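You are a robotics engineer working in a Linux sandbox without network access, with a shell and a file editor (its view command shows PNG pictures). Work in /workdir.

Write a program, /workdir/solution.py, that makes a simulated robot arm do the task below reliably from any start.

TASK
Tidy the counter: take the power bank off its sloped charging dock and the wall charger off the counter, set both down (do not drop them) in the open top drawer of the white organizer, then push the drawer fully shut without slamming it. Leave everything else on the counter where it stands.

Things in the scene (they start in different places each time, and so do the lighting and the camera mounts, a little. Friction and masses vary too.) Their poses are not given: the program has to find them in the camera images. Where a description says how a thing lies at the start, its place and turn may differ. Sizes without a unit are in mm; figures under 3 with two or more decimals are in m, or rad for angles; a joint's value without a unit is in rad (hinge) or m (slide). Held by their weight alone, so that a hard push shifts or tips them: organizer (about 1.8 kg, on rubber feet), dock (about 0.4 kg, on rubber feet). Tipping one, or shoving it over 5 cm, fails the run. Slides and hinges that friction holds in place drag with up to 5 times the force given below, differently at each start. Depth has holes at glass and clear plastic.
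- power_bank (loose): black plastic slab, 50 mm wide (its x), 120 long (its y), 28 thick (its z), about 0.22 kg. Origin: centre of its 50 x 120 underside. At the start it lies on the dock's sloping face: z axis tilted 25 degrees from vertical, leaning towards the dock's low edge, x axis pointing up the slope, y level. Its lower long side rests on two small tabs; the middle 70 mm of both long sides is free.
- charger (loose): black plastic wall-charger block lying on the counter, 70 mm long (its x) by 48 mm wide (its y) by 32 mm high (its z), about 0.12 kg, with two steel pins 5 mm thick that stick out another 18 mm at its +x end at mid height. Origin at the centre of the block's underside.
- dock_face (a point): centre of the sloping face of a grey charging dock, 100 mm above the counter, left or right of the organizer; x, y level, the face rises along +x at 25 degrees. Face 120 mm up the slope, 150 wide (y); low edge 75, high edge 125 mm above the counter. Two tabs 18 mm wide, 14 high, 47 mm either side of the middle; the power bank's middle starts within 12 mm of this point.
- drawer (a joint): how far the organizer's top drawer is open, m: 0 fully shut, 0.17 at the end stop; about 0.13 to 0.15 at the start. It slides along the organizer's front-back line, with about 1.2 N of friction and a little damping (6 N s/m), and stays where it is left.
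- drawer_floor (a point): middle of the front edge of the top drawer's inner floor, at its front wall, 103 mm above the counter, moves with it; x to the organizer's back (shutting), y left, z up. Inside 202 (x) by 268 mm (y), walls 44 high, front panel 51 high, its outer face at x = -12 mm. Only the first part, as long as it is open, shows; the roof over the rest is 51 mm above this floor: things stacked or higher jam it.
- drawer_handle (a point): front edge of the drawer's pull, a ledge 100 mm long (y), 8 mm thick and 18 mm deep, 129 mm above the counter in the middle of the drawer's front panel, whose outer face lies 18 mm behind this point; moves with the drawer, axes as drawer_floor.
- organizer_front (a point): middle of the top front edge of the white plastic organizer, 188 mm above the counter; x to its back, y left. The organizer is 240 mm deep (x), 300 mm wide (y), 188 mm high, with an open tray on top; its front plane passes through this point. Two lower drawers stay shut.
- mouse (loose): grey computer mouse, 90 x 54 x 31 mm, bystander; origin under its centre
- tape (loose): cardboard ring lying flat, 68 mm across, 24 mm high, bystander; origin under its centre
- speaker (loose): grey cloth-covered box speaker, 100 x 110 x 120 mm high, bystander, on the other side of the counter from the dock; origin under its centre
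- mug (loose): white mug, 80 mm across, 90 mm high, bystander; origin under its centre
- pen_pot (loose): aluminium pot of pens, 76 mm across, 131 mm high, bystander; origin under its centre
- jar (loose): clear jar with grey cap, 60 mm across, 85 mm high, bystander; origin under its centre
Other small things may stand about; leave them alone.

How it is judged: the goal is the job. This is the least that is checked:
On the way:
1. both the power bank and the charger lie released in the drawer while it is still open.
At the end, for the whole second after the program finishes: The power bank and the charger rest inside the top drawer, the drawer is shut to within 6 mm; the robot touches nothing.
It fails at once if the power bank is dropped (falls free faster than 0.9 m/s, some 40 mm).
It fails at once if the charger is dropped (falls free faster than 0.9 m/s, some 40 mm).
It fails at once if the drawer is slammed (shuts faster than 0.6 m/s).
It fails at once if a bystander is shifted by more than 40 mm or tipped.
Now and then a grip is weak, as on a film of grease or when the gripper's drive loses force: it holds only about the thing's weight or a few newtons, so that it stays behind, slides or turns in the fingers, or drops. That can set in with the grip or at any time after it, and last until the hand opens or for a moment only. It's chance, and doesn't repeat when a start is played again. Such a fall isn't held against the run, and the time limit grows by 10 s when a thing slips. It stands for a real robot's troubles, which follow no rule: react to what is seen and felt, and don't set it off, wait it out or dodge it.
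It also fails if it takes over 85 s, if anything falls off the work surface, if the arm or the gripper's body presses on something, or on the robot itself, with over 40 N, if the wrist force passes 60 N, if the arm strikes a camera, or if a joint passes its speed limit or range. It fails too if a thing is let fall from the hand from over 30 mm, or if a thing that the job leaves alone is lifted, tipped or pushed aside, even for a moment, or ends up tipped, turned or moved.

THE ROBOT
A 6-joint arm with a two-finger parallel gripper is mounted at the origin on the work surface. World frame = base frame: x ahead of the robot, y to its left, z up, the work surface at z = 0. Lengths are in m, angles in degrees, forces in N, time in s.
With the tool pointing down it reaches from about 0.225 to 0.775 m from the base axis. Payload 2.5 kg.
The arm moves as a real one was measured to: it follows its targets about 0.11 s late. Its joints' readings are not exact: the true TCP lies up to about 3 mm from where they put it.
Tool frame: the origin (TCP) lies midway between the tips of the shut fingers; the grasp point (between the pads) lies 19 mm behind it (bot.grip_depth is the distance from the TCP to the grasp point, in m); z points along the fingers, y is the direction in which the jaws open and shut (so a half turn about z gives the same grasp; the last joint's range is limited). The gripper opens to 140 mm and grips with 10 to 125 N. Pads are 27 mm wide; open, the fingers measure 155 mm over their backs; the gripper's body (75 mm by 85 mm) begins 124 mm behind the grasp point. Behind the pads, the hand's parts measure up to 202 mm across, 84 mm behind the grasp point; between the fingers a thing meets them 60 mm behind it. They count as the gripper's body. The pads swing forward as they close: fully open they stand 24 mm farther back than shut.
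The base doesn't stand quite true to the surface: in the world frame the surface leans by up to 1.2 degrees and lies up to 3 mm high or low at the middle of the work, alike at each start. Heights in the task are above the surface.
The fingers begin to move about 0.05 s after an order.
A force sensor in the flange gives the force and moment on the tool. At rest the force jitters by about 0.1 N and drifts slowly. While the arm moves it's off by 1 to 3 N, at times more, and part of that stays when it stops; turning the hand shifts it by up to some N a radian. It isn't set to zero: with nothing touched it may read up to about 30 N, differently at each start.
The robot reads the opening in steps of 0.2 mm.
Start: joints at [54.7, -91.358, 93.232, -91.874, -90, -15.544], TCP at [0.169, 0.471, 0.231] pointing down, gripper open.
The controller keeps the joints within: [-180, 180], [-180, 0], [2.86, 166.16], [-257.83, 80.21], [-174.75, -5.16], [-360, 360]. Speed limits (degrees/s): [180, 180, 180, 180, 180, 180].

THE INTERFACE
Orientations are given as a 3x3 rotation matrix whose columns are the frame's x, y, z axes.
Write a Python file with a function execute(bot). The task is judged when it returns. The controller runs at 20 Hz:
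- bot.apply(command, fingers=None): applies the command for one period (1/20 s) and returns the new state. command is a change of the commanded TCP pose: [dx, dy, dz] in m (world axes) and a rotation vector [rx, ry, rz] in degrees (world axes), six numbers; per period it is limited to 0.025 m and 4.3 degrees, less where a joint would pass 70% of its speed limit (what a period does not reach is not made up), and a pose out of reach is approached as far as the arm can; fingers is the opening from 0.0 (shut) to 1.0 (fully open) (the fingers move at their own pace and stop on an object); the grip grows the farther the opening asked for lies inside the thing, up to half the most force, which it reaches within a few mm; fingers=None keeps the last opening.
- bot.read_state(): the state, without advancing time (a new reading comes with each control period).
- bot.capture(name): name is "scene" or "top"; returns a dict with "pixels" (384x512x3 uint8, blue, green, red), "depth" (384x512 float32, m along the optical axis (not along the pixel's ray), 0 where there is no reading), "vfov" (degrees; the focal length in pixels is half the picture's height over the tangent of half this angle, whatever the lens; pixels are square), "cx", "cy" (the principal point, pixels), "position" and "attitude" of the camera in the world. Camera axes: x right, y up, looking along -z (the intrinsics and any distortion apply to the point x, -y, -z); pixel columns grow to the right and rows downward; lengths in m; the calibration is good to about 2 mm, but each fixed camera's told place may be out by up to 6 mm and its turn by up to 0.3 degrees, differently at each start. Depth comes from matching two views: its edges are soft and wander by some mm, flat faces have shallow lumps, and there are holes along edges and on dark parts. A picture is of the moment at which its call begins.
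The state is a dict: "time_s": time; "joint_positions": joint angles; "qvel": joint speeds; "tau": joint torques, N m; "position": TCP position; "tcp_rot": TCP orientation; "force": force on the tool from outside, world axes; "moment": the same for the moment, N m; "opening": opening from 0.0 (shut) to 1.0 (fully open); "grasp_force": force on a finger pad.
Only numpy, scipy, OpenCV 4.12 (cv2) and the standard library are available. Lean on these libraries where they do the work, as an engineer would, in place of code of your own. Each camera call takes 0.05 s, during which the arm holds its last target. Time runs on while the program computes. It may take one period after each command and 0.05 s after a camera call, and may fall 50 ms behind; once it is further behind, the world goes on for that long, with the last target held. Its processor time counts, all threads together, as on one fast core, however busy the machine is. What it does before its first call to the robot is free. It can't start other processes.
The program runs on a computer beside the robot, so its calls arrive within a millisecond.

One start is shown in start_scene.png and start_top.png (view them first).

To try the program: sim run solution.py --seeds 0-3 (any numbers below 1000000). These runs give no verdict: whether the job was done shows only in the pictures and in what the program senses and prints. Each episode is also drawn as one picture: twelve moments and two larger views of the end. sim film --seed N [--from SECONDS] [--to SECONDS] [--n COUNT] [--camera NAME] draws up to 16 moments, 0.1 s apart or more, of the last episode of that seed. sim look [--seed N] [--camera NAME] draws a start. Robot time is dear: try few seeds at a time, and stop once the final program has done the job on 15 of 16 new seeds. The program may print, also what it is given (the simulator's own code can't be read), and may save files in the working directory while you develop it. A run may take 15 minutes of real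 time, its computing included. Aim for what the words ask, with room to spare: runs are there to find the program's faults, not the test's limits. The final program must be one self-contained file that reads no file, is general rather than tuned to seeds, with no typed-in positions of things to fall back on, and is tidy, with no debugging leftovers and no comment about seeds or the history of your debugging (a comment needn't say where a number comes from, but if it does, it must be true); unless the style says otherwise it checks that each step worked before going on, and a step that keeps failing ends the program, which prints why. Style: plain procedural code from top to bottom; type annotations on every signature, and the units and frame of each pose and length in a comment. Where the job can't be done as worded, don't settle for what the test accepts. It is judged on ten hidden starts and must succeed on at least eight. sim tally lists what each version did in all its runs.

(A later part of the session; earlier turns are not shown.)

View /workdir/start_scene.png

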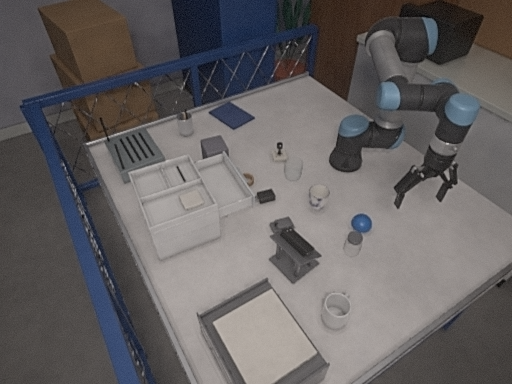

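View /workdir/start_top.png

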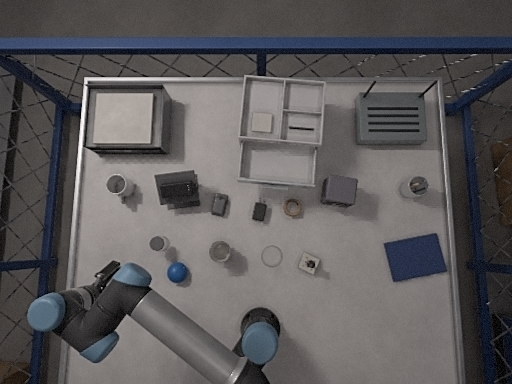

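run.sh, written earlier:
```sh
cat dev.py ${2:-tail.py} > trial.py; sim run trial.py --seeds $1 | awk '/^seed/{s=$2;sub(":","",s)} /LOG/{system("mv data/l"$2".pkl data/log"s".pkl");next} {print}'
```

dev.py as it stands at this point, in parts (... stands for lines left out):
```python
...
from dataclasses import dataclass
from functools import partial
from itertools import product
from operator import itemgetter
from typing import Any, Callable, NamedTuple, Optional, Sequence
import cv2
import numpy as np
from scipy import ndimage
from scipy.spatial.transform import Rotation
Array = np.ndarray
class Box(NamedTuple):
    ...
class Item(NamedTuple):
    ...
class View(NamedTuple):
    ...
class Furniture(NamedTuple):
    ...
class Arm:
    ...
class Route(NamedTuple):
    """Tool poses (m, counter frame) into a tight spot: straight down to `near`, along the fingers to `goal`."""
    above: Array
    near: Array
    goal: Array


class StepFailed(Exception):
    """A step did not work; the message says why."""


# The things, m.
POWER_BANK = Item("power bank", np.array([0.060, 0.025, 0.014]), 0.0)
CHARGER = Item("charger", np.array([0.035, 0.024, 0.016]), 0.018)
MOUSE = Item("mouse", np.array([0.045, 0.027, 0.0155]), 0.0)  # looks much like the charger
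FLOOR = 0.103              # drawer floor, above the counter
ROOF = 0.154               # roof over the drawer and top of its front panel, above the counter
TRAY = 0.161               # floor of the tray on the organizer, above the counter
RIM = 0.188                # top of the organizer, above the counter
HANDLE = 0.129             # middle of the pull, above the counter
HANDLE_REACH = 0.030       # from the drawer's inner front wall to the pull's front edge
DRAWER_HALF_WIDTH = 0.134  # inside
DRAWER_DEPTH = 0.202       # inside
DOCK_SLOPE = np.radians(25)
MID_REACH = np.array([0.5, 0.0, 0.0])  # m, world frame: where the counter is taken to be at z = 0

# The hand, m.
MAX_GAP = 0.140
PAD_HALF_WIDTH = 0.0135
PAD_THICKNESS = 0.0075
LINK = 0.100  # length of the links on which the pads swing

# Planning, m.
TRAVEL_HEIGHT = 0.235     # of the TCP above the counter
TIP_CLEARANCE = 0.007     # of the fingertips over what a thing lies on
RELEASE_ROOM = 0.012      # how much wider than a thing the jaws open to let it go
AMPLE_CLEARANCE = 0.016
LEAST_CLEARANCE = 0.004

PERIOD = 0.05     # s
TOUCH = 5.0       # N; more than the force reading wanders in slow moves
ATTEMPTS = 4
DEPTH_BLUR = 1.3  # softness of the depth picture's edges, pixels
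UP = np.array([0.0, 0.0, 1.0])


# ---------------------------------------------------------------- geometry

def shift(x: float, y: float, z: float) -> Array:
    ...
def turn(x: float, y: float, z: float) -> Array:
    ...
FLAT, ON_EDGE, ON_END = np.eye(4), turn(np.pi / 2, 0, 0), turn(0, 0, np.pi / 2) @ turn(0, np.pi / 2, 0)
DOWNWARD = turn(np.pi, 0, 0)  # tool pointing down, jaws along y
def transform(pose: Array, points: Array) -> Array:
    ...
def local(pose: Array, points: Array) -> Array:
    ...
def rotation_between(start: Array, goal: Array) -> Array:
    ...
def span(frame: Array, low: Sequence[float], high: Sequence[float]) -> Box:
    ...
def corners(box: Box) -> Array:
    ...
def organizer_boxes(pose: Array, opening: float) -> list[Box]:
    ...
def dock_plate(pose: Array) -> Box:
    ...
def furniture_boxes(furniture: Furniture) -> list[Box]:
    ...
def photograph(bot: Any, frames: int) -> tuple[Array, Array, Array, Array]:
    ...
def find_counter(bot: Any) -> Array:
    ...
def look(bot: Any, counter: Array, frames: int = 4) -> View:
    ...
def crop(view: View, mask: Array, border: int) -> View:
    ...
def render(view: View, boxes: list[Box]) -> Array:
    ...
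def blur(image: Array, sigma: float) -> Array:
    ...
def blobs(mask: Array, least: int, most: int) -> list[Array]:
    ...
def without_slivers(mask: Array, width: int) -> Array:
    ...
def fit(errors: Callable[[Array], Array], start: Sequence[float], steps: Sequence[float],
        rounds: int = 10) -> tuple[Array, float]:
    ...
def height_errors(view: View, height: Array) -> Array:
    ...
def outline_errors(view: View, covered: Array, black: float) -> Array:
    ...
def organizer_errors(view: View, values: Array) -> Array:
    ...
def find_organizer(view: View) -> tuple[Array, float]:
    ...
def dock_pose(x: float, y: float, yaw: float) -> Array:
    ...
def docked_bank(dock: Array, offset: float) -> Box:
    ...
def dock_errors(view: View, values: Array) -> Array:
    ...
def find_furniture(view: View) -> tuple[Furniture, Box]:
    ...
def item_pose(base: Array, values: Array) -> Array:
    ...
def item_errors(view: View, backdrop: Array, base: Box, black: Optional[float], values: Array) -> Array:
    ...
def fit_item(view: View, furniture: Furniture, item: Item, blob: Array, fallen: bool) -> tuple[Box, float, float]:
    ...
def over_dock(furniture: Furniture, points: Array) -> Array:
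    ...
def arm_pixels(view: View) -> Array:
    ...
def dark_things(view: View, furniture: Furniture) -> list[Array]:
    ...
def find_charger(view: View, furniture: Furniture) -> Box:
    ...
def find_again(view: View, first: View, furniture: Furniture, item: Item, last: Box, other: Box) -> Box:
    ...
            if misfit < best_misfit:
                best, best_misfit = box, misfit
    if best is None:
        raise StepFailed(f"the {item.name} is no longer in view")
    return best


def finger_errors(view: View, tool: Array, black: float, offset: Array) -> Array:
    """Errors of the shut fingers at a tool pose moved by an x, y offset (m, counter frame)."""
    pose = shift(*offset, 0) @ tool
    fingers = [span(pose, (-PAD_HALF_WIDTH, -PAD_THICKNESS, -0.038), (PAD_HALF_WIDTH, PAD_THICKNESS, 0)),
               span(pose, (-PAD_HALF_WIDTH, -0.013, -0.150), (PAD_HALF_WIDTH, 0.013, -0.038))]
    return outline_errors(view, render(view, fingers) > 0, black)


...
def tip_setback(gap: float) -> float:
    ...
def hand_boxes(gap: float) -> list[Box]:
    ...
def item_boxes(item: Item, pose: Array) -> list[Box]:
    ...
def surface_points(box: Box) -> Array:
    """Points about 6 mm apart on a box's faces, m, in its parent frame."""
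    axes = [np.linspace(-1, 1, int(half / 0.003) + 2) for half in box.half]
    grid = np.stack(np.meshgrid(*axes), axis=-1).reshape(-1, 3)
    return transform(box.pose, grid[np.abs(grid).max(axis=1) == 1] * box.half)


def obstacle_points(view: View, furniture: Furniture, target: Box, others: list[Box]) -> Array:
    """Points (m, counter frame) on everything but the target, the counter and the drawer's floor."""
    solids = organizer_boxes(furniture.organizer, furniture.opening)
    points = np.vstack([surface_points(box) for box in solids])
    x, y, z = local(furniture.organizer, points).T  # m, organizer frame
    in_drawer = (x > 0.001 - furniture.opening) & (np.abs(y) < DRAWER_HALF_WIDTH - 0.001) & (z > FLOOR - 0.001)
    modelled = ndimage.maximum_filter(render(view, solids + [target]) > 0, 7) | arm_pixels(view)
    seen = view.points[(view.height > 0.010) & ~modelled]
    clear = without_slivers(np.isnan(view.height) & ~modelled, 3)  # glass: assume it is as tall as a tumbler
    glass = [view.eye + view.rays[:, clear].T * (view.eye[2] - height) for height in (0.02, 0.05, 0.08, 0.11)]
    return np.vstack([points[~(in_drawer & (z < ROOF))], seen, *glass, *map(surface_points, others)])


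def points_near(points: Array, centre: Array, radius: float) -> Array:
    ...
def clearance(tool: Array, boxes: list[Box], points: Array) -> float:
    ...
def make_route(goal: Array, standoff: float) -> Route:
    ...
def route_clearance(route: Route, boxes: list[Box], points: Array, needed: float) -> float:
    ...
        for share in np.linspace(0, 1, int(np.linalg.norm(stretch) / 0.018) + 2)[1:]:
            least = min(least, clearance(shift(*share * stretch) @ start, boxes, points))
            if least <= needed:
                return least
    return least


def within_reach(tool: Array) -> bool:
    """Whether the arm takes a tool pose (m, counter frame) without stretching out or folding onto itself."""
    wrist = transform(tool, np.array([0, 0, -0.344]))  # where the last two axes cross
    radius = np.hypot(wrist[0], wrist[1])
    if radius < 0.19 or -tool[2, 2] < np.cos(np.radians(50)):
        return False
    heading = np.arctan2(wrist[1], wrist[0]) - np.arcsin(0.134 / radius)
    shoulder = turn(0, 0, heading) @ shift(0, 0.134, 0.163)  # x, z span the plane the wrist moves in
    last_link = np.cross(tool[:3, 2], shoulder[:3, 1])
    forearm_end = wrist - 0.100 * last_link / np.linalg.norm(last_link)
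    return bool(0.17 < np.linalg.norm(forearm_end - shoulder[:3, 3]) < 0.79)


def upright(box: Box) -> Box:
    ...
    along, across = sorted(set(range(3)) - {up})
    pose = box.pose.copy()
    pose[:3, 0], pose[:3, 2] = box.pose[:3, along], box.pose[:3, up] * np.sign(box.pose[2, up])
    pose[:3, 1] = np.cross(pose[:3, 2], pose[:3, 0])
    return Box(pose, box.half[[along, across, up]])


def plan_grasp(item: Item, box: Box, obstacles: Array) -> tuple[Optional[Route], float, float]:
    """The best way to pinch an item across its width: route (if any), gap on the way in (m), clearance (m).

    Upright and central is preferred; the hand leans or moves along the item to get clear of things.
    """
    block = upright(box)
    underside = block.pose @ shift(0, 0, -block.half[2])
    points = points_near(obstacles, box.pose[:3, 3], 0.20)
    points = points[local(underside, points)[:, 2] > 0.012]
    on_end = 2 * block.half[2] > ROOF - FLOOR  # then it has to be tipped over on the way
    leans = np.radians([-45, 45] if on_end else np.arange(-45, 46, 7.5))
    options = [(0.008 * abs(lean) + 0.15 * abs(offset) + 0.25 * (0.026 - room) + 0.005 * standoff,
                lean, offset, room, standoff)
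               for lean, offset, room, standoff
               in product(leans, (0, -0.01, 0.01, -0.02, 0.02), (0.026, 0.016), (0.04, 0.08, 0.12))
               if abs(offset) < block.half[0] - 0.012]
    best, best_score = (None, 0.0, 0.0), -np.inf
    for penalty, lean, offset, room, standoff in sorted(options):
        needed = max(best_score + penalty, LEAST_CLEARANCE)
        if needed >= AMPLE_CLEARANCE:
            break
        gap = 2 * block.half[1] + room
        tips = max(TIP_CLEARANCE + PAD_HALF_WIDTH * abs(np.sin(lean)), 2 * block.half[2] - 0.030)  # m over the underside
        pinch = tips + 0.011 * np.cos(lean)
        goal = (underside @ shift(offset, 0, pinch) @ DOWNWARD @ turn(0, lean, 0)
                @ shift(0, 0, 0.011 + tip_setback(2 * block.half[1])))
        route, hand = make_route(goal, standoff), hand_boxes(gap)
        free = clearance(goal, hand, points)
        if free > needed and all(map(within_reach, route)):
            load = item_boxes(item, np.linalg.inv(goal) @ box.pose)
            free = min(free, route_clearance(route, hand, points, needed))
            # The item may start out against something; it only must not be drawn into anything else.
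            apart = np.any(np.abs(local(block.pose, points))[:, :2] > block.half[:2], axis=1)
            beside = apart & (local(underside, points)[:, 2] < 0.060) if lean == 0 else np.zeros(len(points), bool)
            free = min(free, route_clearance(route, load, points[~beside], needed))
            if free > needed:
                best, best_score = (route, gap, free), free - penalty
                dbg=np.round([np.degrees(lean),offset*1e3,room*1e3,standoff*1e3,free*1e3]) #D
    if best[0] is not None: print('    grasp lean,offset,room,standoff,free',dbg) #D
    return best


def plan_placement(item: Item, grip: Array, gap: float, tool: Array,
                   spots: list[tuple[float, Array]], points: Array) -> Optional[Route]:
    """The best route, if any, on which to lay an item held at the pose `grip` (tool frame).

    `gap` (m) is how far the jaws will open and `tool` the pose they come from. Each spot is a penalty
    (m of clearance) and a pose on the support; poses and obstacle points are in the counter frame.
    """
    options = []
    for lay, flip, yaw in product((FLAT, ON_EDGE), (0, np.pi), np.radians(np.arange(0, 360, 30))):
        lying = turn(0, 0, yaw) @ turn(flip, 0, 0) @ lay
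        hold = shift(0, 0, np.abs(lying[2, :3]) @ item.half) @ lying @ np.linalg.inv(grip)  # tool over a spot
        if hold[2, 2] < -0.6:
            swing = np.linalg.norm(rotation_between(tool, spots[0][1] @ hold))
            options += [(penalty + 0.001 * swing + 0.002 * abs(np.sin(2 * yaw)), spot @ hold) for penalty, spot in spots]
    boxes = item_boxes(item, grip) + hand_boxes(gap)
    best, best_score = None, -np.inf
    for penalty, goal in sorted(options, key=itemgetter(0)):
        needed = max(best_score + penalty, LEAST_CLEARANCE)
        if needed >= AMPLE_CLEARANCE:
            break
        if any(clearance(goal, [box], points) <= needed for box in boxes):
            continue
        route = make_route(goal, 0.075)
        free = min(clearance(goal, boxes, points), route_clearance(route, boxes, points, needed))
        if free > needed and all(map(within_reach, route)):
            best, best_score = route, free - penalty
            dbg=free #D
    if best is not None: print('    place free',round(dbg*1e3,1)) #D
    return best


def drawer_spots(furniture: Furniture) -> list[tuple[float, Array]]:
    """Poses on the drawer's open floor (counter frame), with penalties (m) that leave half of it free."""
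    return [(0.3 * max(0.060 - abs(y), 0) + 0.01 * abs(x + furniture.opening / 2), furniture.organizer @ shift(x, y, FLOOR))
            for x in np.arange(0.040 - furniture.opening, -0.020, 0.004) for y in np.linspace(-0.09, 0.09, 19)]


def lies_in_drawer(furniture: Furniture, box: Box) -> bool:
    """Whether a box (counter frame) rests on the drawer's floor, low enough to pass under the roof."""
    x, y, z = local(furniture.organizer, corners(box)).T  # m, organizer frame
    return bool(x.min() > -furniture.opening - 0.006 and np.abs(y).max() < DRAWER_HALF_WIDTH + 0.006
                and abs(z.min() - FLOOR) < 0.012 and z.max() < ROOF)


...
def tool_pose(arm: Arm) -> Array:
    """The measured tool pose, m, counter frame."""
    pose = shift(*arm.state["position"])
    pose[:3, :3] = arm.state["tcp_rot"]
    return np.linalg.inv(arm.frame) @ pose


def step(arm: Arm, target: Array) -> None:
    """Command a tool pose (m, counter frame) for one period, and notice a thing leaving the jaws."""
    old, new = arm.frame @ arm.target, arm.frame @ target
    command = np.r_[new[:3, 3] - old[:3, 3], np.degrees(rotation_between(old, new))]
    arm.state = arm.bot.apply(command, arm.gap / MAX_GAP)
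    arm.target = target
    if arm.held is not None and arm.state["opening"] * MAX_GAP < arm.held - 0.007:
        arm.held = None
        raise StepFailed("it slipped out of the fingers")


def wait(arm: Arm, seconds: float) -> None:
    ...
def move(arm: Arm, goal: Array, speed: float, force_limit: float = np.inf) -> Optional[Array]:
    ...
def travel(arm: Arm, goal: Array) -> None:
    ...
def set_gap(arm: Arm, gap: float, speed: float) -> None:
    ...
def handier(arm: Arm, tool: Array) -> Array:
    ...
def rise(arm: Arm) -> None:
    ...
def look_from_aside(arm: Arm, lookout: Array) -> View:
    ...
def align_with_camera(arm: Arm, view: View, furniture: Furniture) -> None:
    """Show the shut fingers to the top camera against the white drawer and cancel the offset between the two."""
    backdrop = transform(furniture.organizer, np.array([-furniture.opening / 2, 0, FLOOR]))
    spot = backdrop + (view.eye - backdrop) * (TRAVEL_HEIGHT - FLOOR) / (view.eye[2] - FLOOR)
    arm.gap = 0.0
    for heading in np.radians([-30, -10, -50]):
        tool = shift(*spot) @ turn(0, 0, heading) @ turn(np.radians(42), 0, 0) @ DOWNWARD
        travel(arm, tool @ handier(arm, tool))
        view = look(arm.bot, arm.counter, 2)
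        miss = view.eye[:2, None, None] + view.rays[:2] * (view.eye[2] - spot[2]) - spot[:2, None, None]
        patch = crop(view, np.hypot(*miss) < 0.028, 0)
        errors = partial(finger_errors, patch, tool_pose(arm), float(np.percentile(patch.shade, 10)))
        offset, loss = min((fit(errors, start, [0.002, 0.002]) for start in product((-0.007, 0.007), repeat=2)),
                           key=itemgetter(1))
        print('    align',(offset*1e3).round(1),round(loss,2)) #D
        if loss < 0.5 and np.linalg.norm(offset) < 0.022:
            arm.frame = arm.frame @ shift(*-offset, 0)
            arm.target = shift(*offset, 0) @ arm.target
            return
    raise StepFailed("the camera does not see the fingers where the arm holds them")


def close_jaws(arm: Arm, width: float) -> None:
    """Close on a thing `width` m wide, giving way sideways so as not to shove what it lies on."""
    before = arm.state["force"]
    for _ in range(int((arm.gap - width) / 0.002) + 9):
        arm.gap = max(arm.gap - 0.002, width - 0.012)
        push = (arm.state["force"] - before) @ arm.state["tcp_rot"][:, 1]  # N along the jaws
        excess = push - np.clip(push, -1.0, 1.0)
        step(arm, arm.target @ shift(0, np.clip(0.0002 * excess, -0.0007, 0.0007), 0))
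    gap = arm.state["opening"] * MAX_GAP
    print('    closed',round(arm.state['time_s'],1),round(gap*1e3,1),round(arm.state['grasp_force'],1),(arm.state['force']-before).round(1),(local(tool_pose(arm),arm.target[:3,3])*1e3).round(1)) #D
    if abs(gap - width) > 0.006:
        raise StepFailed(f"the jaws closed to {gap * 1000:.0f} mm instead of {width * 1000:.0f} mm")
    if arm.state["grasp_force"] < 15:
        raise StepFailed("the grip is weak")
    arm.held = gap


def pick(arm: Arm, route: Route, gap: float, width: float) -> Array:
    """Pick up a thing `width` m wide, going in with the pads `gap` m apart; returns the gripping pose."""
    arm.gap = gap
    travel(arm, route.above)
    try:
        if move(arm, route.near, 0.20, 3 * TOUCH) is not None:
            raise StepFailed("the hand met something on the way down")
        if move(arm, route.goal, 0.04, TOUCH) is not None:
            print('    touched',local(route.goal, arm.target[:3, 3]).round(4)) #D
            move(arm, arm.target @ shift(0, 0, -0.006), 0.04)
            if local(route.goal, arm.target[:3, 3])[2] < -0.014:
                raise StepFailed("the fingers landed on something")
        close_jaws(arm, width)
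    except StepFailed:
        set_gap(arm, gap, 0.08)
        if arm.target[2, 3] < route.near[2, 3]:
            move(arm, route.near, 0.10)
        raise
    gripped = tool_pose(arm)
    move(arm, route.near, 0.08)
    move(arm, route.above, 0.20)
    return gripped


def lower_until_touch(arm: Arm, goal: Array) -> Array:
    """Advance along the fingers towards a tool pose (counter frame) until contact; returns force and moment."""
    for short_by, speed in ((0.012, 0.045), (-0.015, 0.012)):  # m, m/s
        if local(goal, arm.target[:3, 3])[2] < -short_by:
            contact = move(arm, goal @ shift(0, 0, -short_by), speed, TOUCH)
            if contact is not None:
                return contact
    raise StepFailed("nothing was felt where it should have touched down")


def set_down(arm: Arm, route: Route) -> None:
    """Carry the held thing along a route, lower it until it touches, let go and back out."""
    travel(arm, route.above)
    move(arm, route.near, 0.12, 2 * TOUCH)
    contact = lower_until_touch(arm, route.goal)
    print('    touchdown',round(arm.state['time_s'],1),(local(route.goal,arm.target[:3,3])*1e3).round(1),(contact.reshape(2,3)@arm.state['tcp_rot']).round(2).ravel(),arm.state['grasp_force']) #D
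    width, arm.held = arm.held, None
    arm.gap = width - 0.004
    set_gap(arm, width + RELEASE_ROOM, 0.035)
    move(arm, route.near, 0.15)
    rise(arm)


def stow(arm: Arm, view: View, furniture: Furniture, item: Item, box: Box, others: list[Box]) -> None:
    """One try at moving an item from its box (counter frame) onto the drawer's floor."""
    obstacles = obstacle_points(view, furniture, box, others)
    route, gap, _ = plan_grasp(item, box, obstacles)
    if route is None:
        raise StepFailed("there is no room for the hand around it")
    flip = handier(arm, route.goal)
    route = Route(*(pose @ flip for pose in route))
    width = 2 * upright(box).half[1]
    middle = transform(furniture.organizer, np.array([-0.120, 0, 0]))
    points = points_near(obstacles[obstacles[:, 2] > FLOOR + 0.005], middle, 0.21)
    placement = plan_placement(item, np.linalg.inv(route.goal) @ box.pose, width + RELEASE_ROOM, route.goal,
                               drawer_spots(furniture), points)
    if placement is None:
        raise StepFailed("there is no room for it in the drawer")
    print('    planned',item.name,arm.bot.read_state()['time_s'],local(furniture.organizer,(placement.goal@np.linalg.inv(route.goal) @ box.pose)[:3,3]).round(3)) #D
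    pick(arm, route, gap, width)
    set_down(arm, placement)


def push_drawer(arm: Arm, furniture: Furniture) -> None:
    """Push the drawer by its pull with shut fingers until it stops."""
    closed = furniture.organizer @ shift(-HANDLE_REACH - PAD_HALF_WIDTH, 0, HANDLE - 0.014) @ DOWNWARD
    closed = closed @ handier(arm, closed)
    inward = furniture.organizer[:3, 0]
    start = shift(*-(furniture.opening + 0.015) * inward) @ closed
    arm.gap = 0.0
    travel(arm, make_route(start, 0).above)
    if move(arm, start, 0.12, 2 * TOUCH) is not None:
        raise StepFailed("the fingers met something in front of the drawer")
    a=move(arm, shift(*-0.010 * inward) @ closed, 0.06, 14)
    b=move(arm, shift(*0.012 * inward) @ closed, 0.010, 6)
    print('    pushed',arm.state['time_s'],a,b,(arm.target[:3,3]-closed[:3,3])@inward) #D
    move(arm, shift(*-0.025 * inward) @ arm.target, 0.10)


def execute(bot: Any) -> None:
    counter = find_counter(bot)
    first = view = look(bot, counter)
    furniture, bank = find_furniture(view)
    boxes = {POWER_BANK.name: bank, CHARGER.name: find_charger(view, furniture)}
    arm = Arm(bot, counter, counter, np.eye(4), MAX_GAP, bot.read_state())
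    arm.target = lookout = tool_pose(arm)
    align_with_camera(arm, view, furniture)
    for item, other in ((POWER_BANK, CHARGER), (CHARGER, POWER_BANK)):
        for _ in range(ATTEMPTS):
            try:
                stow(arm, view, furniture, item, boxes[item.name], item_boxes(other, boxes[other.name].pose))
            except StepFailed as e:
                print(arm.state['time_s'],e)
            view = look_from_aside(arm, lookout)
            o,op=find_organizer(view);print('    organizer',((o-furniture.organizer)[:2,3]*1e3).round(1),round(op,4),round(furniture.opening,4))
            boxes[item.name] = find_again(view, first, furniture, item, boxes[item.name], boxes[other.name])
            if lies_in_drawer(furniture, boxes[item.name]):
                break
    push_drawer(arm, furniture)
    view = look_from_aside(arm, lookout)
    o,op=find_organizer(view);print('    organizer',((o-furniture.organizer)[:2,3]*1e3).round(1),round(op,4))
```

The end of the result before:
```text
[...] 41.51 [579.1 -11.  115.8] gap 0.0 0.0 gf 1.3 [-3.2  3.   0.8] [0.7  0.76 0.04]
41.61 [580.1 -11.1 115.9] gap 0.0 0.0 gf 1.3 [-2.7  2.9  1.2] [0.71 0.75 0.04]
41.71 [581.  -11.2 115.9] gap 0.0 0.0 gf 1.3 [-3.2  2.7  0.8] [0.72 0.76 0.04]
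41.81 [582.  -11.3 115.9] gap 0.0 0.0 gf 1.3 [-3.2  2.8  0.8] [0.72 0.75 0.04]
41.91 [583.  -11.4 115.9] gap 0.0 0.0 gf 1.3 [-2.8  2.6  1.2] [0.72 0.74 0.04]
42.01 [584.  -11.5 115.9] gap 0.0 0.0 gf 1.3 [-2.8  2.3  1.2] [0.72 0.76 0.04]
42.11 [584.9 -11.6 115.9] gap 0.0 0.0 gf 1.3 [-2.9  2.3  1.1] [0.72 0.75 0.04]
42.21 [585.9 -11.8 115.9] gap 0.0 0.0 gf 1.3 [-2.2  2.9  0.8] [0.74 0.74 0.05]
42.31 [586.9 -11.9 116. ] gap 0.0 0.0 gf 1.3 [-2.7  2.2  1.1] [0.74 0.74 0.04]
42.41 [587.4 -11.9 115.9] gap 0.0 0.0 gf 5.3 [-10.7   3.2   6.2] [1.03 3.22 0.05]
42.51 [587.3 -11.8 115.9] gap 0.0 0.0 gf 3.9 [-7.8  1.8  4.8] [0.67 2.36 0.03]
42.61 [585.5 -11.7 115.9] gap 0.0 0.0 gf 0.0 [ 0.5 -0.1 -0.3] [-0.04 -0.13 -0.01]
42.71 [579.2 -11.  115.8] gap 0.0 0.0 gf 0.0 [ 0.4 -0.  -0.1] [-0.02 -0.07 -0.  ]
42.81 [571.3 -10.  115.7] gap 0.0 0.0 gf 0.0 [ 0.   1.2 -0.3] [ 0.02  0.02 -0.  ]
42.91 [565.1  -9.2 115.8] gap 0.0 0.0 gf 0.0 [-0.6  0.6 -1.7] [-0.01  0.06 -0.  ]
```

```bash
cd /workdir; cat > ed.py <<'E'
import re
s=open('dev.py').read()
def fn(name,new):
    global s
    m=re.search(r'^def %s\(.*?(?=\n\n\n|\Z)'%name,s,re.S|re.M);assert m,name
    s=s[:m.start()]+new.strip('\n')+s[m.end():]
def rep(a,b):
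    global s
    assert s.count(a)==1,(a,s.count(a));s=s.replace(a,b)
def save(): open('dev.py','w').write(s.rstrip('\n')+'\n')
E
cat > e1.py <<'E'
from ed import *
rep('''class StepFailed''','''class Grasp(NamedTuple):
    route: Route
    gap: float    # between the pads on the way in, m
    width: float  # of the item between the pads, m
    grip: Array   # pose of the held item, m, tool frame


class StepFailed''')
rep('''# The hand, m.''','''# The arm and the hand, m.
SHOULDER_HEIGHT, SHOULDER_OFFSET = 0.163, 0.134
UPPER_ARM, FOREARM, WRIST_LINK = 0.425, 0.392, 0.100
TOOL_LENGTH = 0.344  # from where the last two axes cross to the TCP''')
rep('LEAST_CLEARANCE = 0.004','LEAST_CLEARANCE = 0.004\nAJAR = 0.048              # a drawer opening that still admits the shut fingers')
fn('obstacle_points','''
def organizer_points(furniture: Furniture) -> Array:
    """Points (m, counter frame) on the organizer, leaving out the drawer's floor and the room above it."""
    points = np.vstack([surface_points(box) for box in organizer_boxes(furniture.organizer, furniture.opening)])
    x, y, z = local(furniture.organizer, points).T  # m, organizer frame
    inside = (x > 0.001 - furniture.opening) & (np.abs(y) < DRAWER_HALF_WIDTH - 0.001)
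    return points[~(inside & (z > FLOOR - 0.001) & (z < ROOF))]


def clutter_points(view: View, furniture: Furniture, target: Box, others: list[Box]) -> Array:
    """Points (m, counter frame) on all that stands on the counter, except the organizer and the target."""
    known = organizer_boxes(furniture.organizer, furniture.opening) + [target] + others
    unknown = ~ndimage.maximum_filter(render(view, known) > 0, 7) & ~arm_pixels(view)
    holes = without_slivers(np.isnan(view.height) & unknown, 3)
    glass = [view.eye + view.rays[:, holes].T * (view.eye[2] - height)  # taken to be as tall as a tumbler
             for height in (0.02, 0.05, 0.08, 0.11)]
    return np.vstack([view.points[unknown & (view.height > 0.010)], *glass, *map(surface_points, others)])
''')
fn('within_reach','''
def joint_angles(tool: Array) -> Array:
    """The six joint angles (rad, elbow up) for a tool pose (m, counter frame), near enough for planning."""
    wrist = tool[:3, 3] - TOOL_LENGTH * tool[:3, 2]
    heading = np.arctan2(wrist[1], wrist[0]) - np.arcsin(min(SHOULDER_OFFSET / np.hypot(*wrist[:2]), 1))
    shoulder = turn(0, 0, heading) @ shift(0, SHOULDER_OFFSET, SHOULDER_HEIGHT)  # the wrist lies in its x-z plane
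    x_axis, y_axis, z_axis = tool[:3, :3].T @ shoulder[:3, :3]
    pitch = np.arctan2(z_axis[0], -z_axis[2])
    out, _, up = local(shoulder, wrist) - WRIST_LINK * np.array([np.cos(pitch), 0, np.sin(pitch)])
    elbow = np.arccos(np.clip((out ** 2 + up ** 2 - UPPER_ARM ** 2 - FOREARM ** 2) / (2 * UPPER_ARM * FOREARM), -1, 1))
    lift = -np.arctan2(up, out) - np.arctan2(FOREARM * np.sin(elbow), UPPER_ARM + FOREARM * np.cos(elbow))
    return np.array([heading, lift, elbow, -np.pi / 2 - pitch - lift - elbow,
                     -np.arccos(z_axis[1]), np.arctan2(y_axis[1], -x_axis[1])])


def within_reach(tool: Array) -> bool:
    """Whether the arm takes a tool pose (m, counter frame) without stretching out or folding onto itself."""
    wrist = tool[:3, 3] - TOOL_LENGTH * tool[:3, 2]
    return bool(np.hypot(*wrist[:2]) > 0.19 and tool[2, 2] < -np.cos(np.radians(50))
                and np.radians(25) < joint_angles(tool)[2] < np.radians(156))
''')
fn('plan_grasp','''
def plan_grasp(item: Item, box: Box, obstacles: Array) -> Optional[Grasp]:
    """The best way, if any, to pinch an item among obstacle points (all in the counter frame).

    Square, central and across the width is preferred: anything else has to earn a penalty in m of clearance.
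    """
    block = upright(box)
    half_x, half_y, half_z = block.half
    underside = block.pose @ shift(0, 0, -half_z)
    points = points_near(obstacles, box.pose[:3, 3], 0.20)
    points = points[local(underside, points)[:, 2] > 0.012]
    overhead = points[local(underside, points)[:, 2] > 2 * half_z + 0.030]
    on_end = 2 * half_z > ROOF - FLOOR  # then it has to be tipped over on the way
    sides = [(0.0, underside, half_x, half_y)]
    if not item.pins:
        sides.append((0.008, underside @ turn(0, 0, np.pi / 2), half_y, half_x))
    options = [(penalty + 0.008 * abs(lean) + 0.15 * abs(offset) + 0.25 * (0.026 - room) + 0.005 * standoff,
                side @ shift(offset, 0, 0), 2 * across, lean, room, standoff)
               for (penalty, side, along, across), lean, offset, room, standoff
               in product(sides, np.radians([-45, 45] if on_end else np.arange(-45, 46, 7.5)),
                          (0, -0.01, 0.01, -0.02, 0.02), (0.026, 0.016), (0.04, 0.08, 0.12))
               if abs(offset) < along - 0.012 and 2 * across + room < MAX_GAP]
    best, best_score = None, -np.inf
    for penalty, foot, width, lean, room, standoff in sorted(options, key=itemgetter(0)):
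        needed = max(best_score + penalty, LEAST_CLEARANCE)
        if needed >= AMPLE_CLEARANCE:
            break
        tips = max(TIP_CLEARANCE + PAD_HALF_WIDTH * abs(np.sin(lean)), 2 * half_z - 0.030)  # m over the underside
        pinch = foot @ shift(0, 0, tips + 0.011 * np.cos(lean)) @ DOWNWARD @ turn(0, lean, 0)
        route = make_route(pinch @ shift(0, 0, 0.011 + tip_setback(width)), standoff)
        hand = hand_boxes(width + room)
        free = clearance(route.goal, hand, points)
        if free <= needed or not all(map(within_reach, route)):
            continue
        grip = np.linalg.inv(route.goal) @ box.pose
        free = min(free, route_clearance(route, hand, points, needed),
                   route_clearance(route, item_boxes(item, grip), points if lean else overhead, needed))
        if free > needed:
            best, best_score = Grasp(route, width + room, width, grip), free - penalty
            dbg=np.round([np.degrees(lean),width*1e3,room*1e3,standoff*1e3,free*1e3]) #D
    if best is not None: print('    grasp lean,width,room,standoff,free',dbg) #D
    return best
''')
rep('''def plan_placement(item: Item, grip: Array, gap: float, tool: Array,
                   spots: list[tuple[float, Array]], points: Array) -> Optional[Route]:
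    """The best route, if any, on which to lay an item held at the pose `grip` (tool frame).

    `gap` (m) is how far the jaws will open and `tool` the pose they come from. Each spot is a penalty
    (m of clearance) and a pose on the support; poses and obstacle points are in the counter frame.
    """
''','''def plan_placement(item: Item, grasp: Grasp, spots: list[tuple[float, Array]], obstacles: Array) -> Route:
    """The best route on which to lay down a grasped item.

    Each spot is a penalty (m of clearance) and a pose on a level support; poses and obstacle
    points are in the counter frame.
    """
    places = np.array([spot[:3, 3] for _, spot in spots])
    low, high = places.min(axis=0) + (-0.15, -0.15, 0.008), places.max(axis=0) + (0.15, 0.15, 0.3)
    points = obstacles[np.all((obstacles > low) & (obstacles < high), axis=1)]
''')
rep('np.linalg.inv(grip)  # tool','np.linalg.inv(grasp.grip)  # tool')
rep('rotation_between(tool, spots','rotation_between(grasp.route.goal, spots')
rep('item_boxes(item, grip) + hand_boxes(gap)','item_boxes(item, grasp.grip) + hand_boxes(grasp.width + RELEASE_ROOM)')
rep('''round(dbg*1e3,1)) #D
''','''round(dbg*1e3,1)) #D
    if best is None:
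        raise StepFailed("there is no room to set it down")
''')
rep('''def lies_in_drawer''','''def counter_spots(furniture: Furniture, box: Box) -> list[tuple[float, Array]]:
    """Poses (counter frame) well in front of the open drawer, with penalties (m) for being far from a box."""
    poses = [furniture.organizer @ shift(x - furniture.opening, y, 0)
             for x in (-0.10, -0.12, -0.14) for y in np.linspace(-0.24, 0.24, 17)]
    return [(0.01 * np.linalg.norm(pose[:3, 3] - box.pose[:3, 3]), pose) for pose in poses]


def lies_in_drawer''')
rep('''def finger_errors''','''def disturbed(view: View, earlier: View, box: Box) -> bool:
    """Whether the heights have changed between two views where a box (counter frame) lay."""
    change = np.abs(view.height - earlier.height)[render(view, [box]) > 0]  # m
    return bool(np.mean(change > 0.015) > 0.1)


def finger_errors''')
fn('move','''
def between(start: Array, goal: Array, share: float) -> Array:
    """The pose a share (0 to 1) of the straight way from one pose to another, in their frame."""
    pose = turn(*share * rotation_between(start, goal)) @ start
    pose[:3, 3] = (1 - share) * start[:3, 3] + share * goal[:3, 3]
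    return pose


def schedule(start: Array, goal: Array, speed: float) -> Array:
    """Share of a straight move (counter frame) done after each period, within `speed` m/s and the arm's limits."""
    distance = np.linalg.norm(goal[:3, 3] - start[:3, 3])
    angle = np.linalg.norm(rotation_between(start, goal))
    shares = np.linspace(0, 1, 21)
    joints = np.unwrap([joint_angles(between(start, goal, share)) for share in shares], axis=0)
    durations = np.maximum(np.abs(np.diff(joints, axis=0)).max(axis=1) / np.radians(110),
                           max(distance / speed, angle / np.radians(80), PERIOD) * shares[1])
    times = np.r_[0, np.cumsum(durations)]
    ramp = max(min(speed, np.sqrt(distance)), min(angle, 0.3))  # s, to speed up at about 1 m/s^2
    pace = np.convolve(np.ones(int(times[-1] / PERIOD) + 1), np.ones(int(ramp / PERIOD) + 1))
    return np.interp(np.cumsum(pace) / pace.sum() * times[-1], times, shares)


def move(arm: Arm, goal: Array, speed: float, force_limit: float = np.inf) -> bool:
    """Move straight to a tool pose (m, counter frame) at up to `speed` m/s; returns whether it got there.

    It stops short as soon as the force on the tool has changed by over `force_limit` N.
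    """
    start, before = arm.target, arm.state["force"]
    lag = np.ones(2 if np.isfinite(force_limit) else 0)  # keep watching until the arm has caught up
    for share in np.r_[schedule(start, goal, speed), lag]:
        step(arm, between(start, goal, share))
        if np.linalg.norm(arm.state["force"] - before) > force_limit:
            step(arm, tool_pose(arm))
            return False
    return True
''')
fn('close_jaws','''
def close_jaws(arm: Arm, width: float) -> None:
    """Close on a thing `width` m wide, giving way so as not to shove what it lies on."""
    before = arm.state["force"]
    for _ in range(int((arm.gap - width) / 0.002) + 8):
        arm.gap = max(arm.gap - 0.002, width - 0.012)
        push = (arm.state["force"] - before) @ arm.state["tcp_rot"]  # N, tool frame
        give = (0, 3e-4, 0) if arm.state["grasp_force"] < FIRM_GRIP else (3e-5, 3e-5, 2e-5)  # m/N each period
        step(arm, arm.target @ shift(*np.clip((push - np.clip(push, -1.5, 1.5)) * give, -0.001, 0.001)))
    print('    closed',round(arm.state['time_s'],1),round(arm.state['opening']*140,1),round(arm.state['grasp_force'],1),(arm.state['force']-before).round(1)) #D


def take_hold(arm: Arm, grasp: Grasp) -> None:
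    """Grip the item between the pads, and check that the grip has its width and is firm."""
    for _ in range(2):
        close_jaws(arm, grasp.width)
        gap = arm.state["opening"] * MAX_GAP
        if abs(gap - grasp.width) > 0.006:
            raise StepFailed(f"the jaws closed to {gap * 1000:.0f} mm instead of {grasp.width * 1000:.0f} mm")
        if arm.state["grasp_force"] > FIRM_GRIP:
            arm.held = gap
            return
        set_gap(arm, grasp.gap, 0.06)
    raise StepFailed("the grip stays weak")


def back_out(arm: Arm, route: Route, gap: float) -> None:
    """Open the pads to `gap` m and leave the way the hand came."""
    arm.held = None
    arm.gap = max(arm.gap, arm.state["opening"] * MAX_GAP - 0.003)
    set_gap(arm, gap, 0.04)
    if arm.target[2, 3] < route.near[2, 3]:
        move(arm, route.near, 0.15)
    rise(arm)
''')
rep('ATTEMPTS = 4','FIRM_GRIP = 20.0  # N on a pad\nATTEMPTS = 4')
fn('pick','''
def pick(arm: Arm, grasp: Grasp) -> None:
    """Go down a grasp's route, take the item and lift it to the travel height."""
    route = grasp.route
    arm.gap = grasp.gap
    travel(arm, route.above)
    try:
        if not move(arm, route.near, 0.20, 3 * TOUCH):
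            raise StepFailed("the hand met something on the way down")
        if not move(arm, route.goal, 0.04, TOUCH):
            print('    TOUCHED',local(route.goal, arm.target[:3, 3]).round(4)) #D
            move(arm, arm.target @ shift(0, 0, -0.006), 0.04)
            if short_of(arm, route.goal) > 0.014:
                raise StepFailed("the fingers landed on something")
        take_hold(arm, grasp)
        move(arm, route.near, 0.08)
        move(arm, route.above, 0.20)
    except StepFailed:
        back_out(arm, route, grasp.gap)
        raise
''')
rep('''def step(arm''','''def short_of(arm: Arm, goal: Array) -> float:
    """How far (m) the hand has yet to go along its fingers to a tool pose (counter frame)."""
    return float(-local(goal, arm.target[:3, 3])[2])


def step(arm''')
fn('lower_until_touch','''
def lower_until_touch(arm: Arm, route: Route) -> None:
    """Lower the held item along a route, ever slower, until it is felt to touch."""
    stages = [(route.near, 0.10, 2 * TOUCH),  # tool pose (counter frame), m/s, N
              (route.goal @ shift(0, 0, -0.020), 0.045, TOUCH),
              (route.goal @ shift(0, 0, 0.015), 0.016, TOUCH)]
    if all(move(arm, *stage) for stage in stages):
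        raise StepFailed("nothing was felt where it should have touched down")


def ease_flat(arm: Arm, goal: Array) -> None:
    """Bring down an item that has turned in the fingers and stands on one end.

    With the grip eased it pivots between the pads as the hand goes on to its pose (counter frame).
    """
    move(arm, arm.target @ shift(0, 0, -0.002), 0.03)
    arm.gap = arm.state["opening"] * MAX_GAP
    while arm.state["grasp_force"] > 14 and arm.gap < arm.held + 0.003:
        arm.gap += 0.0002
        step(arm, arm.target)
    wait(arm, 0.1)
    print('    EASED',arm.state['grasp_force']) #D
    move(arm, goal, 0.02, 2.5 * TOUCH)
''')
fn('set_down','''
def set_down(arm: Arm, route: Route, width: float) -> None:
    """Carry the held item, `width` m wide, along a route, let go once it rests, and back out."""
    travel(arm, route.above)
    try:
        lower_until_touch(arm, route)
        print('    touchdown',round(arm.state['time_s'],1),round(short_of(arm,route.goal)*1e3,1),round(arm.state['grasp_force'])) #D
        if short_of(arm, route.goal) > 0.008:
            ease_flat(arm, route.goal)
            print('    eased to',round(short_of(arm,route.goal)*1e3,1)) #D
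    finally:
        back_out(arm, route, width + RELEASE_ROOM)
''')
rep('RELEASE_ROOM = 0.012','RELEASE_ROOM = 0.010')
fn('stow','''
def carry(arm: Arm, item: Item, grasp: Grasp, spots: list[tuple[float, Array]], obstacles: Array) -> None:
    """Take an item and lay it on the best of some spots among obstacle points (m, counter frame)."""
    flip = handier(arm, grasp.route.goal)
    grasp = grasp._replace(route=Route(*(pose @ flip for pose in grasp.route)), grip=flip @ grasp.grip)
    placement = plan_placement(item, grasp, spots, obstacles)
    pick(arm, grasp)
    set_down(arm, placement, grasp.width)
''')
fn('push_drawer','''
def lower_fingers(arm: Arm, furniture: Furniture, x: float, height: float) -> None:
    """Lower the shut fingers on the drawer's middle line to x and a height (m, organizer frame)."""
    tool = furniture.organizer @ shift(x, 0, height) @ DOWNWARD
    route = make_route(tool @ handier(arm, tool), 0.045)
    arm.gap = 0.0
    travel(arm, route.above)
    move(arm, route.near, 0.20)
    if not move(arm, route.goal, 0.06, TOUCH):
        raise StepFailed("the fingers met something on the way down to the drawer")


def slide_fingers(arm: Arm, furniture: Furniture, x: float, speed: float, force_limit: float = np.inf) -> bool:
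    """Like `move`, along the drawer's travel until the TCP is at x (m, organizer frame)."""
    stretch = x - local(furniture.organizer, arm.target[:3, 3])[0]
    return move(arm, shift(*stretch * furniture.organizer[:3, 0]) @ arm.target, speed, force_limit)


def push_drawer(arm: Arm, furniture: Furniture, opening: float) -> None:
    """Push the drawer in by its pull to an opening (m); for 0, creep on until its stop is felt."""
    shut = -HANDLE_REACH - PAD_HALF_WIDTH  # x of the TCP against the shut drawer, m, organizer frame
    lower_fingers(arm, furniture, shut - furniture.opening - 0.015, HANDLE - 0.014)
    ran_freely = slide_fingers(arm, furniture, shut - max(opening, 0.010), 0.06, DRAWER_FORCE)
    missed_stop = ran_freely and opening == 0 and slide_fingers(arm, furniture, shut + 0.015, 0.010, TOUCH)
    reached = local(furniture.organizer, arm.target[:3, 3])[0]
    print('    pushed',round(arm.state['time_s'],1),ran_freely,missed_stop,round((reached-shut)*1e3,1)) #D
    slide_fingers(arm, furniture, reached - 0.015, 0.10)
    rise(arm)
    if not ran_freely:
        raise StepFailed(f"the drawer jams {(shut - reached) * 1000:.0f} mm from shut")
    if missed_stop:
        raise StepFailed("the drawer's stop was not felt")


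def pull_drawer(arm: Arm, furniture: Furniture, opening: float) -> None:
    """Draw the drawer out to an opening (m) with the fingers behind its front wall."""
    lower_fingers(arm, furniture, -furniture.opening / 2, ROOF - 0.015)
    ran_freely = slide_fingers(arm, furniture, PAD_HALF_WIDTH - opening, 0.06, DRAWER_FORCE)
    slide_fingers(arm, furniture, local(furniture.organizer, arm.target[:3, 3])[0] + 0.008, 0.10)
    rise(arm)
    if not ran_freely:
        raise StepFailed("the drawer does not come out again")


def stow(arm: Arm, view: View, furniture: Furniture, item: Item, box: Box, others: list[Box]) -> None:
    """Move an item from its box (counter frame) into the drawer, or at least out of the drawer's way.

    Where the open drawer keeps the hand off it, the drawer is pushed in for as long as it takes
    to lay the item on a free part of the counter.
    """
    clutter = clutter_points(view, furniture, box, others)
    obstacles = np.vstack([clutter, organizer_points(furniture)])
    grasp = plan_grasp(item, box, obstacles)
    if grasp is not None:
        carry(arm, item, grasp, drawer_spots(furniture), obstacles)
        return
    ajar = furniture._replace(opening=AJAR)
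    grasp = plan_grasp(item, box, np.vstack([clutter, organizer_points(ajar)]))
    if grasp is None:
        raise StepFailed("there is no room for the hand around it")
    push_drawer(arm, furniture, AJAR)
    try:
        carry(arm, item, grasp, counter_spots(furniture, box), obstacles)
    finally:
        pull_drawer(arm, ajar, furniture.opening)
''')
fn('execute','''
def tidy_counter(bot: Any) -> None:
    """The whole job; raises StepFailed when a step keeps failing."""
    # Find everything while the arm is still out of the way; it returns there for every later look.
    counter = find_counter(bot)
    first = view = look(bot, counter)
    furniture, bank = find_furniture(view)
    boxes = {POWER_BANK.name: bank, CHARGER.name: find_charger(view, furniture)}  # counter frame
    arm = Arm(bot, counter, counter, np.eye(4), MAX_GAP, bot.read_state())
    arm.target = lookout = tool_pose(arm)
    align_with_camera(arm, view, furniture)

    # Stow one item at a time, looking after each try, until both are seen to lie in the drawer.
    tries = dict.fromkeys(boxes, 0)
    while not all(lies_in_drawer(furniture, box) for box in boxes.values()):
        item, other = POWER_BANK, CHARGER
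        if lies_in_drawer(furniture, boxes[item.name]):
            item, other = other, item
        if tries[item.name] == ATTEMPTS:
            raise StepFailed(f"the {item.name} is not in the drawer after {ATTEMPTS} tries")
        tries[item.name] += 1
        try:
            stow(arm, view, furniture, item, boxes[item.name], item_boxes(other, boxes[other.name].pose))
        except StepFailed as failure:
            print(f"Try {tries[item.name]} with the {item.name} failed: {failure}.")
        earlier, view = view, look_from_aside(arm, lookout)
        furniture = Furniture(*find_organizer(view), furniture.dock)
        boxes[item.name] = find_again(view, first, furniture, item, boxes[item.name], boxes[other.name])
        if disturbed(view, earlier, boxes[other.name]):
            boxes[other.name] = find_again(view, first, furniture, other, boxes[other.name], boxes[item.name])

    # Shut the drawer: its stop must be felt, and the camera must agree.
    for attempt in range(1, ATTEMPTS + 1):
        felt_stop = True
        try:
            push_drawer(arm, furniture, 0.0)
        except StepFailed as failure:
            felt_stop = False
            print(f"Try {attempt} with the drawer failed: {failure}.")
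        o=furniture.organizer #D
        furniture = Furniture(*find_organizer(look_from_aside(arm, lookout)), furniture.dock)
        print('    organizer',((furniture.organizer-o)[:2,3]*1e3).round(1),round(furniture.opening,4)) #D
        if felt_stop and furniture.opening < 0.005:
            return
    raise StepFailed(f"the drawer is not shut after {ATTEMPTS} tries")


def execute(bot: Any) -> None:
    """Do the job, or say why it could not be done."""
    try:
        tidy_counter(bot)
    except StepFailed as failure:
        print(f"Stopped: {failure}.")
    else:
        print("Done: both things are in the drawer and it is shut.")
''')
rep('loss < 0.5 and','loss < 0.8 and')
save()
E
python3 e1.py; python3 - <<'E'
exec(open('/workdir/dev.py').read())
import pickle
L,C=pickle.load(open('/workdir/data/log0.pkl','rb'));E=[]
for c,f,r in L:
    T=shift(*r['position']);T[:3,:3]=r['tcp_rot'];E.append((np.degrees(joint_angles(T))-r['joint_positions']+180)%360-180)
print(np.abs(E).max(0))
E
bash run.sh 2,21,37,47
```

```text
[1.27306649e-02 1.58920622e-02 1.99072863e-02 3.11393706e-02
 3.89889511e-03 9.00161698e+01]
seed 2: stopped at 40.80 s: the program stopped with an error, or used up its computing time (40.8 s, 1.25 s of it while the program computed)
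  peaks (forces smoothed over 0.04 s; joint_speed as a share of its limit): {'wrist_N': 13.88, 'joint_speed': 0.63}
  printed:
    Traceback (most recent call last):
      File "/workdir/trial.py", line 1081, in execute
        try: _execute(W())
             ~~~~~~~~^^^^^
      File "/workdir/trial.py", line 1065, in execute
        tidy_counter(bot)
        ~~~~~~~~~~~~^^^^^
      File "/workdir/trial.py", line 1050, in tidy_counter
        push_drawer(arm, furniture, 0.0)
        ~~~~~~~~~~~^^^^^^^^^^^^^^^^^^^^^
      File "/workdir/trial.py", line 971, in push_drawer
        ran_freely = slide_fingers(arm, furniture, shut - max(opening, 0.010), 0.06, DRAWER_FORCE)
                                                                                     ^^^^^^^^^^^^
    NameError: name 'DRAWER_FORCE' is not defined
        charger? [ 0.472 -0.221] [0.99 0.21 0.21 0.32 0.11]
        align [ 7.  -1.9] 0.23
        grasp lean,width,room,standoff,free [ 0. 50. 26. 40. 16.]
        place free 14.0
        closed 7.4 47.6 61.7 [-1.3 -0.6  2.4]
        touchdown 13.6 1.1 64
        again? power bank [-0.078 -0.063  0.117] [0. 0. 1.] [0.91 0.23 0.37]
        grasp lean,width,room,standoff,free [-38.  48.  26. 120.   8.]
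        place free 11.6
        closed 26.0 45.8 62.0 [ 1.  -0.4  2.2]
        touchdown 33.2 0.9 62
        again? charger [-0.04   0.063  0.119] [0. 0. 1.] [0.96 0.22 0.28]
seed 21: stopped at 22.08 s: the program stopped with an error, or used up its computing time (22.08 s, 0.98 s of it while the program computed)
  peaks (forces smoothed over 0.04 s; joint_speed as a share of its limit): {'wrist_N': 15.4, 'joint_speed': 0.62}
  printed:
    Traceback (most recent call last):
      File "/workdir/trial.py", line 1081, in execute
        try: _execute(W())
             ~~~~~~~~^^^^^
      File "/workdir/trial.py", line 1065, in execute
        tidy_counter(bot)
        ~~~~~~~~~~~~^^^^^
      File "/workdir/trial.py", line 1037, in tidy_counter
        stow(arm, view, furniture, item, boxes[item.name], item_boxes(other, boxes[other.name].pose))
        ~~~~^^^^^^^^^^^^^^^^^^^^^^^^^^^^^^^^^^^^^^^^^^^^^^^^^^^^^^^^^^^^^^^^^^^^^^^^^^^^^^^^^^^^^^^^^
      File "/workdir/trial.py", line 1009, in stow
        push_drawer(arm, furniture, AJAR)
        ~~~~~~~~~~~^^^^^^^^^^^^^^^^^^^^^^
      File "/workdir/trial.py", line 971, in push_drawer
        ran_freely = slide_fingers(arm, furniture, shut - max(opening, 0.010), 0.06, DRAWER_FORCE)
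                                                                                     ^^^^^^^^^^^^
    NameError: name 'DRAWER_FORCE' is not defined
        charger? [0.537 0.1  ] [0.85 0.5  0.33 0.51 0.32]
        charger? [ 0.302 -0.221] [0.88 0.6  0.53 0.46 0.66]
        align [5.  3.3] 0.25
        grasp lean,width,room,standoff,free [ 0. 50. 26. 40. 16.]
        place free 14.0
        closed 7.7 47.6 61.8 [-0.3 -0.4  0.8]
        touchdown 13.8 0.4 64
        again? power bank [-0.078  0.062  0.117] [0. 0. 1.] [0.99 0.27 0.29]
        grasp lean,width,room,standoff,free [-45.  48.  26.  80.   6.]
seed 37: stopped at 42.03 s: the program stopped with an error, or used up its computing time (42.03 s, 1.38 s of it while the program computed)
  peaks (forces smoothed over 0.04 s; joint_speed as a share of its limit): {'wrist_N': 13.45, 'joint_speed': 0.63}
  printed:
    Traceback (most recent call last):
      File "/workdir/trial.py", line 1081, in execute
        try: _execute(W())
             ~~~~~~~~^^^^^
      File "/workdir/trial.py", line 1065, in execute
        tidy_counter(bot)
        ~~~~~~~~~~~~^^^^^
      File "/workdir/trial.py", line 1050, in tidy_counter
        push_drawer(arm, furniture, 0.0)
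        ~~~~~~~~~~~^^^^^^^^^^^^^^^^^^^^^
      File "/workdir/trial.py", line 971, in push_drawer
        ran_freely = slide_fingers(arm, furniture, shut - max(opening, 0.010), 0.06, DRAWER_FORCE)
                                                                                     ^^^^^^^^^^^^
    NameError: name 'DRAWER_FORCE' is not defined
        charger? [0.529 0.064] [0.9  0.35 0.2  0.41 0.14]
        align [ 3.1 -2.4] 0.27
        grasp lean,width,room,standoff,free [ 0. 50. 26. 40. 16.]
        place free 13.0
        closed 8.0 47.6 61.7 [-0.   0.3  2.3]
        touchdown 14.4 2.4 63
        again? power bank [-0.076 -0.063  0.117] [0. 0. 1.] [0.86 0.31 0.54]
        grasp lean,width,room,standoff,free [-45.  48.  26. 120.   6.]
        place free 7.2
        closed 27.3 45.8 62.2 [ 0.  -0.   2.3]
        touchdown 34.3 1.9 63
        again? charger [-0.027  0.073  0.119] [0. 0. 1.] [0.95 0.21 0.29]
seed 47: stopped at 21.88 s: the program stopped with an error, or used up its computing time (21.88 s, 0.78 s of it while the program computed)
  peaks (forces smoothed over 0.04 s; joint_speed as a share of its limit): {'wrist_N': 9.97, 'joint_speed': 0.6}
  printed:
    Traceback (most recent call last):
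      File "/workdir/trial.py", line 1081, in execute
        try: _execute(W())
             ~~~~~~~~^^^^^
      File "/workdir/trial.py", line 1065, in execute
        tidy_counter(bot)
        ~~~~~~~~~~~~^^^^^
      File "/workdir/trial.py", line 1037, in tidy_counter
        stow(arm, view, furniture, item, boxes[item.name], item_boxes(other, boxes[other.name].pose))
        ~~~~^^^^^^^^^^^^^^^^^^^^^^^^^^^^^^^^^^^^^^^^^^^^^^^^^^^^^^^^^^^^^^^^^^^^^^^^^^^^^^^^^^^^^^^^^
      File "/workdir/trial.py", line 1009, in stow
        push_drawer(arm, furniture, AJAR)
        ~~~~~~~~~~~^^^^^^^^^^^^^^^^^^^^^^
      File "/workdir/trial.py", line 971, in push_drawer
        ran_freely = slide_fingers(arm, furniture, shut - max(opening, 0.010), 0.06, DRAWER_FORCE)
                                                                                     ^^^^^^^^^^^^
    NameError: name 'DRAWER_FORCE' is not defined
        charger? [ 0.513 -0.128] [0.98 0.23 0.17 0.32 0.08]
        align [5.6 3.9] 0.64
        grasp lean,width,room,standoff,free [ 0. 50. 26. 40. 16.]
        place free 14.0
        closed 7.4 47.8 61.5 [ 1.1 -0.7  2.5]
        touchdown 13.7 -0.0 63
        again? power bank [-0.08  -0.064  0.117] [0. 0. 1.] [0.93 0.33 0.43]
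        grasp lean,width,room,standoff,free [-22.  48.  26.  80.  16.]
seed 2 drawn, picture: /workdir/pics/film_33_2.png
seed 21 drawn, picture: /workdir/pics/film_33_21.png
seed 37 drawn, picture: /workdir/pics/film_33_37.png
seed 47 drawn, picture: /workdir/pics/film_33_47.png
4 run
```

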